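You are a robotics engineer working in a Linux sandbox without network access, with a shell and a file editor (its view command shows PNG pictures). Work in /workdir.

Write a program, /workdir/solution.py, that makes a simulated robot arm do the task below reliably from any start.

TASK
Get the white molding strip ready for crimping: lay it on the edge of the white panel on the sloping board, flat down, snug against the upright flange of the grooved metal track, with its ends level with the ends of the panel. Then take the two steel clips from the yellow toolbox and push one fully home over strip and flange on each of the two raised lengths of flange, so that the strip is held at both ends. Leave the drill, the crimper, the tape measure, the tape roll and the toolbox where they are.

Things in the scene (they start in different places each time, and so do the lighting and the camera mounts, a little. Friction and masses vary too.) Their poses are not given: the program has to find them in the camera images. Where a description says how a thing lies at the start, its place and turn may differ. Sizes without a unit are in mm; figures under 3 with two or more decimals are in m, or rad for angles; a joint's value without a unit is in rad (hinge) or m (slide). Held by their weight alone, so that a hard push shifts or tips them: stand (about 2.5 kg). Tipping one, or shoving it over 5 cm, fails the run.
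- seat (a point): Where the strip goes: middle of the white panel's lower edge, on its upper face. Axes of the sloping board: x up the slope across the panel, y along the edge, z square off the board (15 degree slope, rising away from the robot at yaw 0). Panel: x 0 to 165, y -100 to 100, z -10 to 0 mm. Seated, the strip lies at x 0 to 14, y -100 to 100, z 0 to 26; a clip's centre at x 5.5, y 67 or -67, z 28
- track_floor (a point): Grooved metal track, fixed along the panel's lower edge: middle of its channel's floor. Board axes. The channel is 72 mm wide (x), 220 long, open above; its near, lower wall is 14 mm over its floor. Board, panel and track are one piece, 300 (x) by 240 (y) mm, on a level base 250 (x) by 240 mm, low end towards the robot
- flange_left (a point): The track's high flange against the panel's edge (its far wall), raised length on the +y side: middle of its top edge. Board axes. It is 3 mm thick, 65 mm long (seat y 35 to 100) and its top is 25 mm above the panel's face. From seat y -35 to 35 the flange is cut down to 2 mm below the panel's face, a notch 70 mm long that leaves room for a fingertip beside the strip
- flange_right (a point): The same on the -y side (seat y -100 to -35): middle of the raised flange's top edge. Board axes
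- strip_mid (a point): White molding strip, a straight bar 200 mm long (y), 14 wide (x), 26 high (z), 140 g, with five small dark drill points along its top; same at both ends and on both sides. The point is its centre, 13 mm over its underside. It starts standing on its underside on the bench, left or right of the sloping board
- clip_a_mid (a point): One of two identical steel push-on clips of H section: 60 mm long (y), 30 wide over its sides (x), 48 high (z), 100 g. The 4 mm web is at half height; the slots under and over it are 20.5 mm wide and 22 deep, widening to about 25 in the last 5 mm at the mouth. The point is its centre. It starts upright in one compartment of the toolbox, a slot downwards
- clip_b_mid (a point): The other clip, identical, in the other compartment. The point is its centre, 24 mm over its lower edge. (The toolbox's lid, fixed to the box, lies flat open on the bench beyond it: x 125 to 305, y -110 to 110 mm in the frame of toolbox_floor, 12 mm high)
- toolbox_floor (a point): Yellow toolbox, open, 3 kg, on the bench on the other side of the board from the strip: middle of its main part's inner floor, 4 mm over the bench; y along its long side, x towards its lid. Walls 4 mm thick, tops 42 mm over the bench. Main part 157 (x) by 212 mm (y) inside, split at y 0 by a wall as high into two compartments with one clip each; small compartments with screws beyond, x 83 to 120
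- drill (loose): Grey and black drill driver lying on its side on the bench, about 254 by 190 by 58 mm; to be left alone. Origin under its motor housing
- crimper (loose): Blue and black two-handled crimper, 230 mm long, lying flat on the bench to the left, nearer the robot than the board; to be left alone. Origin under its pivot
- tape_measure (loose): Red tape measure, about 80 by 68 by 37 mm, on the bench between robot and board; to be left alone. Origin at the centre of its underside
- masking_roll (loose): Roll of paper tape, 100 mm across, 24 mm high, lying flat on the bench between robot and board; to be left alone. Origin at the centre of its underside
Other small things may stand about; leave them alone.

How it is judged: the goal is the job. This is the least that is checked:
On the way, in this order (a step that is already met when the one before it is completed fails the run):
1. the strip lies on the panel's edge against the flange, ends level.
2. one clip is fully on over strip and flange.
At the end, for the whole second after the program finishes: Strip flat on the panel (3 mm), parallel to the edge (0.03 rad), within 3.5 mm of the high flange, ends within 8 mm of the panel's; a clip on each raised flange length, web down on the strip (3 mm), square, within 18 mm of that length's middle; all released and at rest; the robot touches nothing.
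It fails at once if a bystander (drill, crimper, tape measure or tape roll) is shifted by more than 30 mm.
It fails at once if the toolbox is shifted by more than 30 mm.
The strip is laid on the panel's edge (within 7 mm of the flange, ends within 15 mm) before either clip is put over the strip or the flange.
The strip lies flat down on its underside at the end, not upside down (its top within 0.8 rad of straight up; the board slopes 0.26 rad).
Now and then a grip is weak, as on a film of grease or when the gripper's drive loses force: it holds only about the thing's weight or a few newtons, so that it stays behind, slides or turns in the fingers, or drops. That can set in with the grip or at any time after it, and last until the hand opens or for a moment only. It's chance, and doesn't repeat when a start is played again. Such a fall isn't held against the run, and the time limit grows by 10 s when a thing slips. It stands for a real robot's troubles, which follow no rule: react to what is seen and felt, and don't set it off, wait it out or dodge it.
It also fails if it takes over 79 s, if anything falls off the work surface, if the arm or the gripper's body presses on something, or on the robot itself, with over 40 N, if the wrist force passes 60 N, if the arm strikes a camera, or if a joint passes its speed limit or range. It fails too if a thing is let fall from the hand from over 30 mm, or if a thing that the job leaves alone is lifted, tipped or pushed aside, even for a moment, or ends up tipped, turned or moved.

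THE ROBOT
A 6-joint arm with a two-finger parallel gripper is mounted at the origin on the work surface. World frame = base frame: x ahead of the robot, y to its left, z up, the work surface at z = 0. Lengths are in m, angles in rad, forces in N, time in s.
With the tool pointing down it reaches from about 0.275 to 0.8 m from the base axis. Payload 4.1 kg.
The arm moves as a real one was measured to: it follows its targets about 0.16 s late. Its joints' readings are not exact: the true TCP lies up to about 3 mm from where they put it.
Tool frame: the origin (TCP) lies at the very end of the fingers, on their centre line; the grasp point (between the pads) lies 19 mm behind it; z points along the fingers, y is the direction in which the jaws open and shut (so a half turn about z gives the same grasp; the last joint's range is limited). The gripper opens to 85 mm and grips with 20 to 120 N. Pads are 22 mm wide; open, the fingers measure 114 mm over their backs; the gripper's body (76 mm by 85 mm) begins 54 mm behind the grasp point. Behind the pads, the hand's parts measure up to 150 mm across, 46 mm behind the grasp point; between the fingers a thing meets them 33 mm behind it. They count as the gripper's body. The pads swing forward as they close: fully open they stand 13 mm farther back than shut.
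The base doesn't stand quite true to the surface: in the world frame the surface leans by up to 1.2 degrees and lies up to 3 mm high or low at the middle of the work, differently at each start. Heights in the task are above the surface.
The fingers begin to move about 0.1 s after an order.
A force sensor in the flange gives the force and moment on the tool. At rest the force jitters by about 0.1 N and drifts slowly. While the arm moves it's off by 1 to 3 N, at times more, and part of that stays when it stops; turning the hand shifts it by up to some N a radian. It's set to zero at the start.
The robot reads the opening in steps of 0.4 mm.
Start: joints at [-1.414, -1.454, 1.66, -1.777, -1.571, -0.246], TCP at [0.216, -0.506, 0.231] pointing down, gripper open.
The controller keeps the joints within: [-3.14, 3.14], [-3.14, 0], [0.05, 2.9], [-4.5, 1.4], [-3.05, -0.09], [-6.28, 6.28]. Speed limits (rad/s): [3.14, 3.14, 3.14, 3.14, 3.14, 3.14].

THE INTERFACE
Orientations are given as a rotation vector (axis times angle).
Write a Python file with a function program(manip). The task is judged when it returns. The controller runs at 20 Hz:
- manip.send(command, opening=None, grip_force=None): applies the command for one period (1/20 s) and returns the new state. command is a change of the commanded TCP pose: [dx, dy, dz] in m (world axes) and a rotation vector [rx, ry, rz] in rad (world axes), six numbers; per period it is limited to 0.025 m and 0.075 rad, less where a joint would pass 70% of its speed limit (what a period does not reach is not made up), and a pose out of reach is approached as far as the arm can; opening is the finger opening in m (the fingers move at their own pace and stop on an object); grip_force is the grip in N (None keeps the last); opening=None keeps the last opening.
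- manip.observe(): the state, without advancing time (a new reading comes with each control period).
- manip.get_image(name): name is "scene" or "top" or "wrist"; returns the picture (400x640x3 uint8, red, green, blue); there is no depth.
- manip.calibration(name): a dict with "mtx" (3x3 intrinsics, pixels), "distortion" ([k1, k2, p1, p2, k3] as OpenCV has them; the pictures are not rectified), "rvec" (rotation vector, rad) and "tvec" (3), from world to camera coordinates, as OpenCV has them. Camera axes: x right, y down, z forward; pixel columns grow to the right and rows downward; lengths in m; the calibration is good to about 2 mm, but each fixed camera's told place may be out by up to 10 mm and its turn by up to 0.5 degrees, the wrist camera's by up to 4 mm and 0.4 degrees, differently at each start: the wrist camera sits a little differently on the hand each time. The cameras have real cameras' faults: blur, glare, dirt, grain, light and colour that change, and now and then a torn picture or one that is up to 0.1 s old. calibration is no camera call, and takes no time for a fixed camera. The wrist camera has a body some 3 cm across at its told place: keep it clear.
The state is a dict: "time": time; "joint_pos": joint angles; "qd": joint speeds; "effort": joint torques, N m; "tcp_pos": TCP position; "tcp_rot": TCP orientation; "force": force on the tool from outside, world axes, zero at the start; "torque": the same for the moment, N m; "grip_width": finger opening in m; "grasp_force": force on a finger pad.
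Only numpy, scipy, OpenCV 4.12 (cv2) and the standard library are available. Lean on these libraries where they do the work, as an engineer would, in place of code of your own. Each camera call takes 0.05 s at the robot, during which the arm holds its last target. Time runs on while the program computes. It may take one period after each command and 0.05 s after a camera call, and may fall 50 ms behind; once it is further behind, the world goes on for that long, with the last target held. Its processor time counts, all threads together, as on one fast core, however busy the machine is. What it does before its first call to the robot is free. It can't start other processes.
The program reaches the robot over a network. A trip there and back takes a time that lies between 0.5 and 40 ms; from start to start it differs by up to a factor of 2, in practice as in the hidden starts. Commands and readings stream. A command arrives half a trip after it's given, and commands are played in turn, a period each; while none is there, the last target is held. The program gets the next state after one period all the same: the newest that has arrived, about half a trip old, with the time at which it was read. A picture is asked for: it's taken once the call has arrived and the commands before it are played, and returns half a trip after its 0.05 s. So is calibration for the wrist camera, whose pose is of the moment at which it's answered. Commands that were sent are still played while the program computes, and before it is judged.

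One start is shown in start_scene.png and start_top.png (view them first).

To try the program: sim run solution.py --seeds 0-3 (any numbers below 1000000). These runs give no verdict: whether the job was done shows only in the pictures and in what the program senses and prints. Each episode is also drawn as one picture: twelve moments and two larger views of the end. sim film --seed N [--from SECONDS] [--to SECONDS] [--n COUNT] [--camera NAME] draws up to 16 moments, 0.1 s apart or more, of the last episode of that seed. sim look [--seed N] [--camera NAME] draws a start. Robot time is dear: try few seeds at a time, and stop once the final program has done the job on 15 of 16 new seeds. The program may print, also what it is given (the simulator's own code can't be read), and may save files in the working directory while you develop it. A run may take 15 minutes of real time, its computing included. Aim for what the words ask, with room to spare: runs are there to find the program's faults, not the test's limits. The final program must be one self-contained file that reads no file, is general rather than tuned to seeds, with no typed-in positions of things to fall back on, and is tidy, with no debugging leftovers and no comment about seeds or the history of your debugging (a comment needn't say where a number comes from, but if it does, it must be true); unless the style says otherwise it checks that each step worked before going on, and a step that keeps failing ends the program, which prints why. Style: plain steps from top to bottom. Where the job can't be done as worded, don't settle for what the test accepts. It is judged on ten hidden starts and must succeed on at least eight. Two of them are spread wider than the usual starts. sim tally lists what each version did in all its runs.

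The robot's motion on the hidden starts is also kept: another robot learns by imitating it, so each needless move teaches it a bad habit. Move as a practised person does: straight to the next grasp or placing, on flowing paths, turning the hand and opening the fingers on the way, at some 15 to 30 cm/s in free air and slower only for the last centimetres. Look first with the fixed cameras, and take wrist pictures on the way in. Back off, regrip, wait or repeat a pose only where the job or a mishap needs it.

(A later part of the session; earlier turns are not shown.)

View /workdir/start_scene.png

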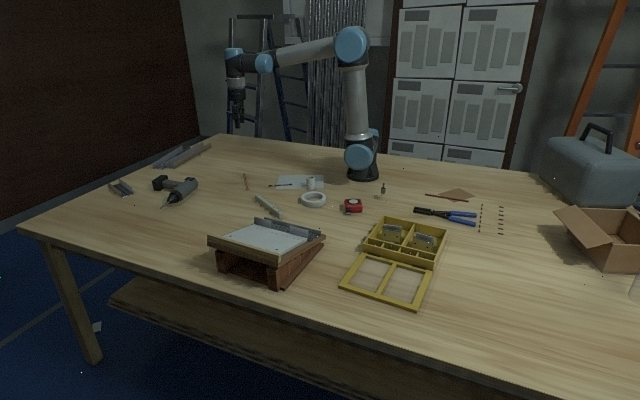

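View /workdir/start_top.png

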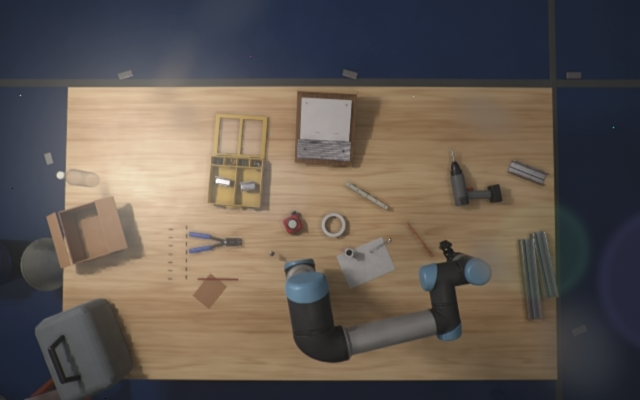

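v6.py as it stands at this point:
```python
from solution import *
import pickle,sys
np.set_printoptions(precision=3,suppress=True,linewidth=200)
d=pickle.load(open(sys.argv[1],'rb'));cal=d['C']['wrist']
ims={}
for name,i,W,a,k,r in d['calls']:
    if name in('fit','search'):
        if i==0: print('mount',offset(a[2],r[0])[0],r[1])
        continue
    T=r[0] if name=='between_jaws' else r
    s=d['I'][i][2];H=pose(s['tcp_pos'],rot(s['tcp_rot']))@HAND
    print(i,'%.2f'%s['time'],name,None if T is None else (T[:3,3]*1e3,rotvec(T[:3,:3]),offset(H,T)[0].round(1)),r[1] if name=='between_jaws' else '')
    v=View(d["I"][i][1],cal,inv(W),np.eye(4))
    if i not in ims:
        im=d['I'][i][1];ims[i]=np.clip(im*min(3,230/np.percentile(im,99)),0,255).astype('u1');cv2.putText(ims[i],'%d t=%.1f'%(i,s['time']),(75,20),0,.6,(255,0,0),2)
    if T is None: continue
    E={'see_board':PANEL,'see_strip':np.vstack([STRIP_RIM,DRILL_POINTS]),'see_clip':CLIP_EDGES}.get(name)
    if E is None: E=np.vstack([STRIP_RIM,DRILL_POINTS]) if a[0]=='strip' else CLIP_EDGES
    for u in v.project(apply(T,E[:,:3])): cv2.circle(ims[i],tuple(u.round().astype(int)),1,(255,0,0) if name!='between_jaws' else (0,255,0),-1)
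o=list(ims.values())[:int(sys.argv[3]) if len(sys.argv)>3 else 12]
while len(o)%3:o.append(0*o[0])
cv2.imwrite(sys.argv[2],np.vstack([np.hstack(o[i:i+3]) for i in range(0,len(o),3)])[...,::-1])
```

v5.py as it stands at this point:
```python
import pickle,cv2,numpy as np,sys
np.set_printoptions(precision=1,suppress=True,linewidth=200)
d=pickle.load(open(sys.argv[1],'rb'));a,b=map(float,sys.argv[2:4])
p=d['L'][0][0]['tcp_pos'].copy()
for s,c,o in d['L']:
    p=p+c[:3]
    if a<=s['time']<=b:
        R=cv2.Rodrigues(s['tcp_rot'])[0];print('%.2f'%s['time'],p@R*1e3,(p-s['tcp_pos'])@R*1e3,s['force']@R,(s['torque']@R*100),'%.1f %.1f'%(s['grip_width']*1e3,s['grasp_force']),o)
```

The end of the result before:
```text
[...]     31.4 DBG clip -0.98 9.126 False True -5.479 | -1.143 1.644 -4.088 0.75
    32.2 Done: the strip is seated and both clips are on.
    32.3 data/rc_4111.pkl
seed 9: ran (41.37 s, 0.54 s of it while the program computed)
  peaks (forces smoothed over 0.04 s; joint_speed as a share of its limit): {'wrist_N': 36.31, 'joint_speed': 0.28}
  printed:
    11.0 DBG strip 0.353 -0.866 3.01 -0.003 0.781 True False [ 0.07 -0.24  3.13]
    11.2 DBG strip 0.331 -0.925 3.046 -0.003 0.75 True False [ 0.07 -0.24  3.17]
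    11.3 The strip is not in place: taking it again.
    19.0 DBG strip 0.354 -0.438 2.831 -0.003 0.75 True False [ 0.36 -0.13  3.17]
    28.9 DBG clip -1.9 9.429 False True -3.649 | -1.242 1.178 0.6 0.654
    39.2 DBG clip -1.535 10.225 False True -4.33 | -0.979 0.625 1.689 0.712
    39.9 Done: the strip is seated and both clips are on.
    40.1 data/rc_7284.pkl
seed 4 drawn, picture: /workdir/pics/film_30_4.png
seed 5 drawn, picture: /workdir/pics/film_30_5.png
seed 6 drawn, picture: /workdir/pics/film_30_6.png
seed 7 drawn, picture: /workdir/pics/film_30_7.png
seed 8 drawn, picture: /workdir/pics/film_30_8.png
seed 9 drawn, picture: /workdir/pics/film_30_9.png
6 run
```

```bash
cd /workdir; python3 v6.py data/rc_8813.pkl a.png 9; python3 v6.py data/rc_7284.pkl b.png 12; python3 v6.py data/rc_4111.pkl c.png;  python3 v5.py data/rc_5187.pkl 4.2 5.3;python3 v5.py data/rc_7284.pkl 9 11
```

View /workdir/a.png

View /workdir/b.png

```text
mount [-0.281 -0.897  2.677] 1.0
3 4.24 see_strip (array([470.786, 254.299,  14.071]), array([-0.002,  0.001, -0.639]), array([  9.2,   2.4, -96. ])) 
4 7.66 see_board (array([673.546,  97.144,  67.46 ]), array([-0.023, -0.257, -0.125]), array([  1.1,  -1.2, -71.8])) 
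4 7.66 between_jaws (array([651.767, 101.344, 145.347]), array([-0.021, -0.259, -0.151]), array([-0.3, -0.4,  9.1])) 0.78125
5 10.18 see_board (array([673.482,  97.026,  67.178]), array([-0.023, -0.257, -0.125]), array([-7.2, -0.7, -7.4])) 
5 10.18 between_jaws (array([676.64 ,  96.812,  83.446]), array([-0.022, -0.257, -0.128]), array([ 0. , -0.6,  7.5])) 0.8125
6 12.19 see_clip None 
6 12.19 see_clip None 
7 13.15 see_clip None 
7 13.15 see_clip None 
8 14.07 see_clip None 
8 14.07 see_clip None 
9 15.03 see_clip None 
9 15.03 see_clip None 
mount [-1.255  0.899 -1.065] 1.0
3 3.20 see_strip (array([ 624.144, -254.58 ,   11.749]), array([-0.001, -0.   ,  0.56 ]), array([-11.4,  -7.6, -98.1])) 
4 6.86 see_board (array([506.324,   5.924,  63.458]), array([ 0.006, -0.264,  0.096]), array([-23.9,  -4.2, -71.1])) 
4 6.86 between_jaws (array([508.835,  10.043, 147.303]), array([ 0.013, -0.259,  0.103]), array([ 0.5, -0.3,  9.2])) 0.78125
5 10.97 see_board (array([506.05 ,   6.442,  63.402]), array([ 0.005, -0.264,  0.097]), array([-7.3,  1.3, -9.6])) 
5 10.97 between_jaws (array([509.035,   6.003,  80.781]), array([ 0.005, -0.264,  0.094]), array([0.1, 0.4, 6.4])) 0.78125
6 11.18 see_board (array([506.06 ,   6.462,  63.436]), array([ 0.004, -0.264,  0.097]), array([-7.3,  1.3, -9.6])) 
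6 11.18 between_jaws (array([509.019,   5.973,  80.845]), array([ 0.004, -0.264,  0.094]), array([0.1, 0.4, 6.5])) 0.75
7 12.40 see_strip (array([509.624,   5.321,  80.454]), array([ 0.007, -0.264,  0.095]), array([  0.7,  -1.6, -95.1])) 
8 15.17 see_board (array([505.904,   6.128,  63.598]), array([ 0.004, -0.264,  0.096]), array([-10.5,  -0.3, -66.3])) 
8 15.17 between_jaws (array([496.687,   6.863, 138.85 ]), array([ 0.003, -0.264,  0.096]), array([0.3, 0.6, 8.7])) 0.75
9 19.02 see_board (array([506.075,   6.5  ,  63.397]), array([ 0.003, -0.264,  0.097]), array([-7.2,  1.1, -9.7])) 
9 19.02 between_jaws (array([509.062,   6.516,  80.601]), array([ 0.003, -0.264,  0.093]), array([0.1, 0.7, 6.2])) 0.75
10 21.08 see_clip (array([513.668, 367.468,  17.343]), array([-0.013, -0.005, -0.242]), array([ 22.1,  11.7, -81.7])) 
11 25.15 see_board (array([505.666,   6.955,  63.016]), array([ 0.003, -0.264,  0.094]), array([ -5.8,  67.2, -75. ])) 
11 25.15 between_jaws (array([495.991, -62.364, 149.004]), array([ 0.005, -0.263,  0.086]), array([ 0.7, -1.6, 11.6])) 0.6153846153846154
12 28.87 between_jaws (array([508.355, -58.628,  92.607]), array([ 0.005, -0.264,  0.091]), array([-1.2, -0.7,  7.2])) 0.6538461538461539
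13 31.53 see_clip (array([528.198, 463.483,  15.799]), array([-0.013, -0.005, -0.301]), array([ 13.5,   0.4, -81.6])) 
14 35.39 see_board (array([506.371,   7.229,  63.961]), array([ 0.003, -0.264,  0.094]), array([ -4.5, -67.2, -75.7])) 
14 35.39 between_jaws (array([482.354,  72.174, 149.985]), array([ 0.005, -0.262,  0.089]), array([ 0.7, -1.1, 12.6])) 0.6538461538461539
15 39.21 between_jaws (array([496.824,  74.537,  92.711]), array([ 0.007, -0.264,  0.09 ]), array([-1.1, -0.9,  9. ])) 0.7115384615384616
mount [-2.036 -2.416 -1.337] 1.0
3 2.43 see_strip (array([ 436.819, -372.695,   13.27 ]), array([ 0.001, -0.   , -0.28 ]), array([ -1.3,   1. , -96.6])) 
4 6.34 see_board (array([617.103, -19.837,  65.093]), array([ 0.01 , -0.261,  0.093]), array([-15.7,   1.3, -71.5])) 
4 6.34 between_jaws (array([611.14 , -22.495, 146.853]), array([ 0.013, -0.26 ,  0.096]), array([-0.6, -0.8,  9.1])) 0.75
5 8.76 see_board (array([617.584, -19.675,  64.809]), array([ 0.01 , -0.261,  0.093]), array([-7.2,  0.1, -8.6])) 
5 8.76 between_jaws (array([620.583, -19.468,  80.699]), array([ 0.009, -0.261,  0.093]), array([-0.2, -0. ,  6. ])) 0.75
6 10.82 see_clip (array([404.137, 268.619,  21.088]), array([-0.009, -0.001, -0.195]), array([ -2.1,   2.3, -81.8])) 
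7 14.68 see_board (array([616.975, -19.306,  64.811]), array([ 0.01 , -0.26 ,  0.092]), array([ -5.6,  66.7, -76. ])) 
7 14.68 between_jaws (array([606.575, -88.912, 146.296]), array([ 0.009, -0.259,  0.096]), array([-0.9, -1.8,  7. ])) 0.5384615384615384
8 17.50 between_jaws (array([619.154, -87.007,  96.198]), array([ 0.007, -0.26 ,  0.089]), array([-1.8, -3.2, 10.8])) 0.7884615384615384
9 20.01 see_clip None 
9 20.01 see_clip None 
10 20.88 see_clip None 
10 20.88 see_clip None 
11 21.78 see_clip None 
11 21.78 see_clip None 
12 22.70 see_clip (array([420.907, 371.467,  19.725]), array([-0.009,  0.001,  0.197]), array([   8.7,   -2.3, -231.5])) 
13 27.47 see_board (array([617.354, -19.182,  65.164]), array([ 0.01 , -0.26 ,  0.091]), array([ -4.6, -67.3, -74.4])) 
13 27.47 between_jaws (array([593.472,  45.816, 149.229]), array([ 0.011, -0.259,  0.073]), array([-0.2, -0.5, 11.5])) 0.5769230769230769
14 31.43 between_jaws (array([609.23 ,  49.057,  88.863]), array([ 0.01 , -0.26 ,  0.091]), array([-1.3,  0.7,  4.3])) 0.75
4.23 [  59.7 -657.7   -9.4] [-0.1 -0.  11.5] [ 0.7 -1.9 -0.3] [3.3 1.6 1.9] 39.9 0.0 0.04
4.28 [  59.7 -657.7   -8. ] [-0. -0.  9.] [ 0.1 -1.5  0. ] [ 4.4  1.8 -0.3] 39.9 0.0 0.04
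4.33 [  59.7 -657.7   -7.2] [-0.  -0.   6.6] [ 0.7 -1.6 -0.7] [4.5 1.4 0.8] 39.9 0.0 0.04
4.38 [  59.7 -657.7   -7.3] [-0.  -0.1  4. ] [ 0.6 -1.5 -0.1] [4.8 3.8 0.2] 39.9 0.0 0.04
4.43 [  59.7 -657.7   -7.3] [ 0.  -0.1  2.3] [ 0.8 -1.5 -0.4] [3.4 3.1 0.8] 39.9 0.0 0.0
4.48 [  59.7 -657.7   -7.2] [ 0.  -0.1  1.2] [ 1.3 -1.6  0.3] [ 4.1  3.4 -0.7] 39.9 0.0 0.0
4.53 [  59.7 -657.7   -7.2] [ 0.  -0.1  0.6] [ 1.6 -1.5 -0.1] [ 4.3  4.2 -0.2] 36.5 0.0 0.0
4.58 [  59.7 -657.7   -7.1] [ 0.  -0.1  0.3] [ 1.3 -1.8 -0.7] [3.4 3.2 0.1] 29.3 0.0 0.0
4.63 [  59.7 -657.7   -7.1] [-0.  -0.   0.2] [ 1.3 -1.4 -0.5] [3.8 2.8 0.7] 21.7 0.0 0.0
4.68 [  59.7 -657.7   -7. ] [-0.  -0.   0.1] [ 1.3 -0.6 -2.4] [-44.9  -2.3   0.9] 14.1 1.4 0.0
4.73 [  59.7 -657.7   -6.8] [-0.   0.1  0.2] [ 1.2 -1.1 -1.5] [-6.  -1.9  1.2] 13.3 30.9 0.0
4.78 [  59.7 -657.7   -6.7] [-0.   0.1  0.2] [ 1.4 -0.9 -2.8] [-13.5   0.5  -0.3] 13.3 31.1 0.0
4.83 [  59.7 -657.7   -8.6] [-0.   0.1 -1.7] [ 1.2 -0.9 -2.4] [-14.1  -1.3  -1.7] 13.3 31.1 0.0
4.88 [  59.7 -657.7  -12.5] [-0.   0.  -5.3] [ 1.1 -0.8 -0.1] [-11.9   3.8   0.1] 13.3 30.7 0.0
4.93 [  59.7 -657.7  -18.5] [  0.   -0.2 -10.3] [ 1.2 -1.6  2. ] [ 4.5  3.9 -0.5] 13.3 30.4 0.0
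4.98 [  59.7 -657.7  -26.2] [  0.1  -0.3 -15.8] [ 1.4 -1.4  2.3] [ 3.9  4.6 -1.2] 13.7 11.7 0.0
5.03 [  59.7 -657.6  -35.5] [  0.   -0.2 -21.6] [ 0.6 -1.9  1.5] [9.1 2.5 1. ] 13.7 10.0 0.0
5.08 [  59.7 -657.6  -46.7] [  0.   -0.2 -27.6] [ 1.2 -2.3  2.3] [10.7  4.7 -0.5] 13.7 8.2 0.0
5.13 [  59.6 -657.6  -59.7] [  0.   -0.1 -33.7] [ 1.  -2.8  2.7] [16.4  4.8  0.7] 13.7 3.9 0.0
5.18 [  59.6 -657.6  -72.7] [ -0.   -0.1 -38. ] [ 2.  -0.9  2.1] [ 7.2  5.5 -1.6] 7.2 0.0 0.0
5.23 [  59.6 -657.6  -81.9] [ -0.1   0.1 -36.9] [ 1.2 -1.4  2.1] [8.3 4.4 0.6] 0.8 0.0 0.0
9.01 [  43.9 -511.7   61.9] [-0.1  0.4 -0.1] [ 0.1 -0.5 -5.3] [-12.2  -4.6   1.4] 13.3 31.6 0.0
9.06 [  43.8 -511.7   61.3] [-0.1  0.3 -0.3] [ 0.6  0.3 -2.6] [-27.    9.3  -0.4] 13.3 31.2 0.0
9.11 [  43.8 -511.8   60.6] [-0.1  0.1 -0.6] [ 0.9  0.8 -0.7] [-42.7  11.5  -1. ] 13.3 31.0 0.0
9.16 [  43.8 -511.8   60.1] [-0.1 -0.  -0.8] [ 0.5  0.5 -0.2] [-46.5   9.4  -0.3] 13.3 30.9 0.0
9.21 [  43.8 -511.8   59.7] [-0.  -0.1 -0.9] [ 0.8  0.6 -0. ] [-49.5   1.4   0.4] 13.3 30.8 0.0
9.26 [  43.8 -511.9   59.4] [ 0.  -0.1 -0.9] [0.8 0.7 0.6] [-50.2  -1.3   0.9] 13.3 30.7 0.0
9.31 [  43.8 -511.9   59.2] [ 0.  -0.1 -0.8] [0.7 0.9 0.8] [-50.5  -1.1  -0.4] 13.3 30.7 0.0
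9.36 [  43.8 -511.9   59. ] [ 0.  -0.1 -0.7] [0.4 0.9 1. ] [-50.2  -1.6  -0.4] 13.3 30.7 0.0
9.41 [  43.8 -511.9   59. ] [ 0.  -0.1 -0.5] [0.5 0.7 0.9] [-49.   -1.2  -0.7] 13.3 30.7 0.0
9.46 [  43.8 -511.9   59. ] [ 0.  -0.1 -0.3] [0.6 0.9 0.8] [-48.8  -1.    0.8] 13.3 30.7 0.0
9.51 [  43.8 -511.8   59. ] [ 0.  -0.  -0.2] [0.9 0.8 0.8] [-48.4  -0.2   1.7] 13.3 30.7 0.0
9.56 [  43.8 -511.7   59. ] [ 0.   0.1 -0.2] [0.9 0.7 0.7] [-49.1  -2.4   1. ] 13.3 30.7 0.0
9.61 [  43.8 -511.5   59. ] [ 0.   0.2 -0.1] [0.7 0.9 0.8] [-48.2  -0.8   0.4] 13.3 30.7 0.0
9.66 [  43.8 -511.3   59. ] [ 0.   0.3 -0.1] [0.9 0.9 0.9] [-49.3  -1.   -0.7] 13.3 30.7 0.0
9.71 [  43.7 -511.1   59. ] [-0.   0.5 -0.1] [0.9 0.8 0.7] [-49.7  -2.6   1.6] 13.3 30.7 0.0
9.76 [  43.7 -510.7   59. ] [-0.   0.6 -0.1] [0.8 0.8 0.5] [-49.9  -1.7   0.4] 13.3 30.7 0.0
9.81 [  43.7 -510.4   59. ] [-0.   0.8 -0.1] [0.9 0.6 0.7] [-47.7  -1.5  -1.2] 13.3 30.7 0.0
9.86 [  43.7 -510.    59. ] [-0.   0.9 -0.1] [1.1 0.1 0.5] [-41.3  -1.2   4.8] 13.3 30.7 0.0
9.91 [  43.6 -509.6   59.1] [-0.1  1.1 -0. ] [ 1.  -1.1  1. ] [-7.3  3.2 14.1] 13.3 30.7 0.0
9.96 [  43.6 -509.2   59.5] [-0.1  1.4  0.1] [ 0.7 -4.6  2. ] [84.6 -1.2 13.6] 13.3 30.6 0.0
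10.01 [  43.8 -510.5   59.8] [-0.  -0.1  0.1] [ 0.3 -7.   2.7] [155.1  -0.2  14.1] 13.3 30.5 0.0
10.06 [  43.8 -510.5   59.9] [ 0.  -0.1  0.2] [ 0.7 -5.3  2.4] [113.3   1.5  10.4] 13.3 30.6 0.0
10.11 [  43.8 -510.5   59.8] [ 0.  -0.1  0.3] [ 0.4 -2.5  0.4] [36.5 -7.4 12.7] 13.3 30.9 0.0
10.16 [  43.7 -510.5   59.8] [ 0.  -0.   0.4] [ 0.6 -1.3  0.5] [ 6.2 -2.6 14.1] 13.3 30.8 0.0
10.21 [  43.7 -510.6   59.8] [ 0.  -0.   0.5] [ 0.6 -0.8  0.4] [-10.2  -2.3  11.2] 13.3 30.8 0.0
10.26 [  43.7 -510.6   60. ] [ 0.  -0.   0.6] [ 0.5 -0.6  0.8] [-16.8  -2.8  10.4] 13.3 30.8 0.0
10.31 [  43.7 -510.6   60.3] [ 0.  -0.   0.8] [ 0.8 -0.3  0.8] [-21.3  -2.2   7.5] 13.3 30.8 0.0
10.36 [  43.7 -510.6   60.7] [0. 0. 1.] [ 0.7 -0.3  1.1] [-21.8  -3.9  10.5] 13.3 30.8 0.0
10.41 [  43.7 -510.6   61.1] [0.  0.  1.1] [ 0.8 -0.4  0.7] [-23.4  -3.1  10.1] 13.3 30.8 0.0
10.46 [  43.7 -510.6   61.4] [0.  0.  1.2] [ 0.6 -0.3  0.7] [-24.8  -3.6   8.9] 13.3 30.8 0.0
10.51 [  43.7 -510.6   61.8] [0.  0.  1.2] [0.4 0.4 0.1] [-29.6   0.2   8.1] 13.3 30.9 0.0
10.56 [  43.7 -510.6   62.3] [-0.   0.1  1.3] [ -0.8   2.7 -10.3] [-108.7  -20.8    8.6] 13.3 32.3 0.0
10.61 [  43.8 -510.6   61.5] [-0.1  0.3 -0.1] [ -1.4   4.3 -18.1] [-155.1  -41.9    3.8] 13.3 33.4 0.0
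10.66 [  43.8 -510.6   61.7] [-0.1  0.4 -0. ] [ -0.7   3.8 -14.3] [-134.3  -32.5    2.2] 13.3 33.0 0.04
10.71 [  43.8 -510.6   61.6] [-0.1  0.4  0. ] [ 0.6  0.5 -5.4] [-36.3   1.5   1.7] 13.3 31.6 0.04
10.76 [  43.8 -510.6   61.2] [-0.1  0.1 -0.1] [ 0.9  0.7 -0.6] [-42.9  -2.7  -0.2] 17.9 0.0 0.04
10.81 [  43.8 -510.7   61. ] [-0.   0.  -0.1] [ 0.5  0.6 -0.5] [-41.9  -2.5   0.8] 25.5 0.0 0.04
10.86 [  43.8 -510.7   60.9] [-0.  -0.  -0.1] [ 0.7  0.6 -0.7] [-41.8  -1.8   0.2] 32.7 0.0 0.04
10.91 [  43.8 -510.7   60.9] [-0. -0. -0.] [ 0.9  0.4 -0.6] [-41.1  -1.9   0. ] 39.1 0.0 0.04
```

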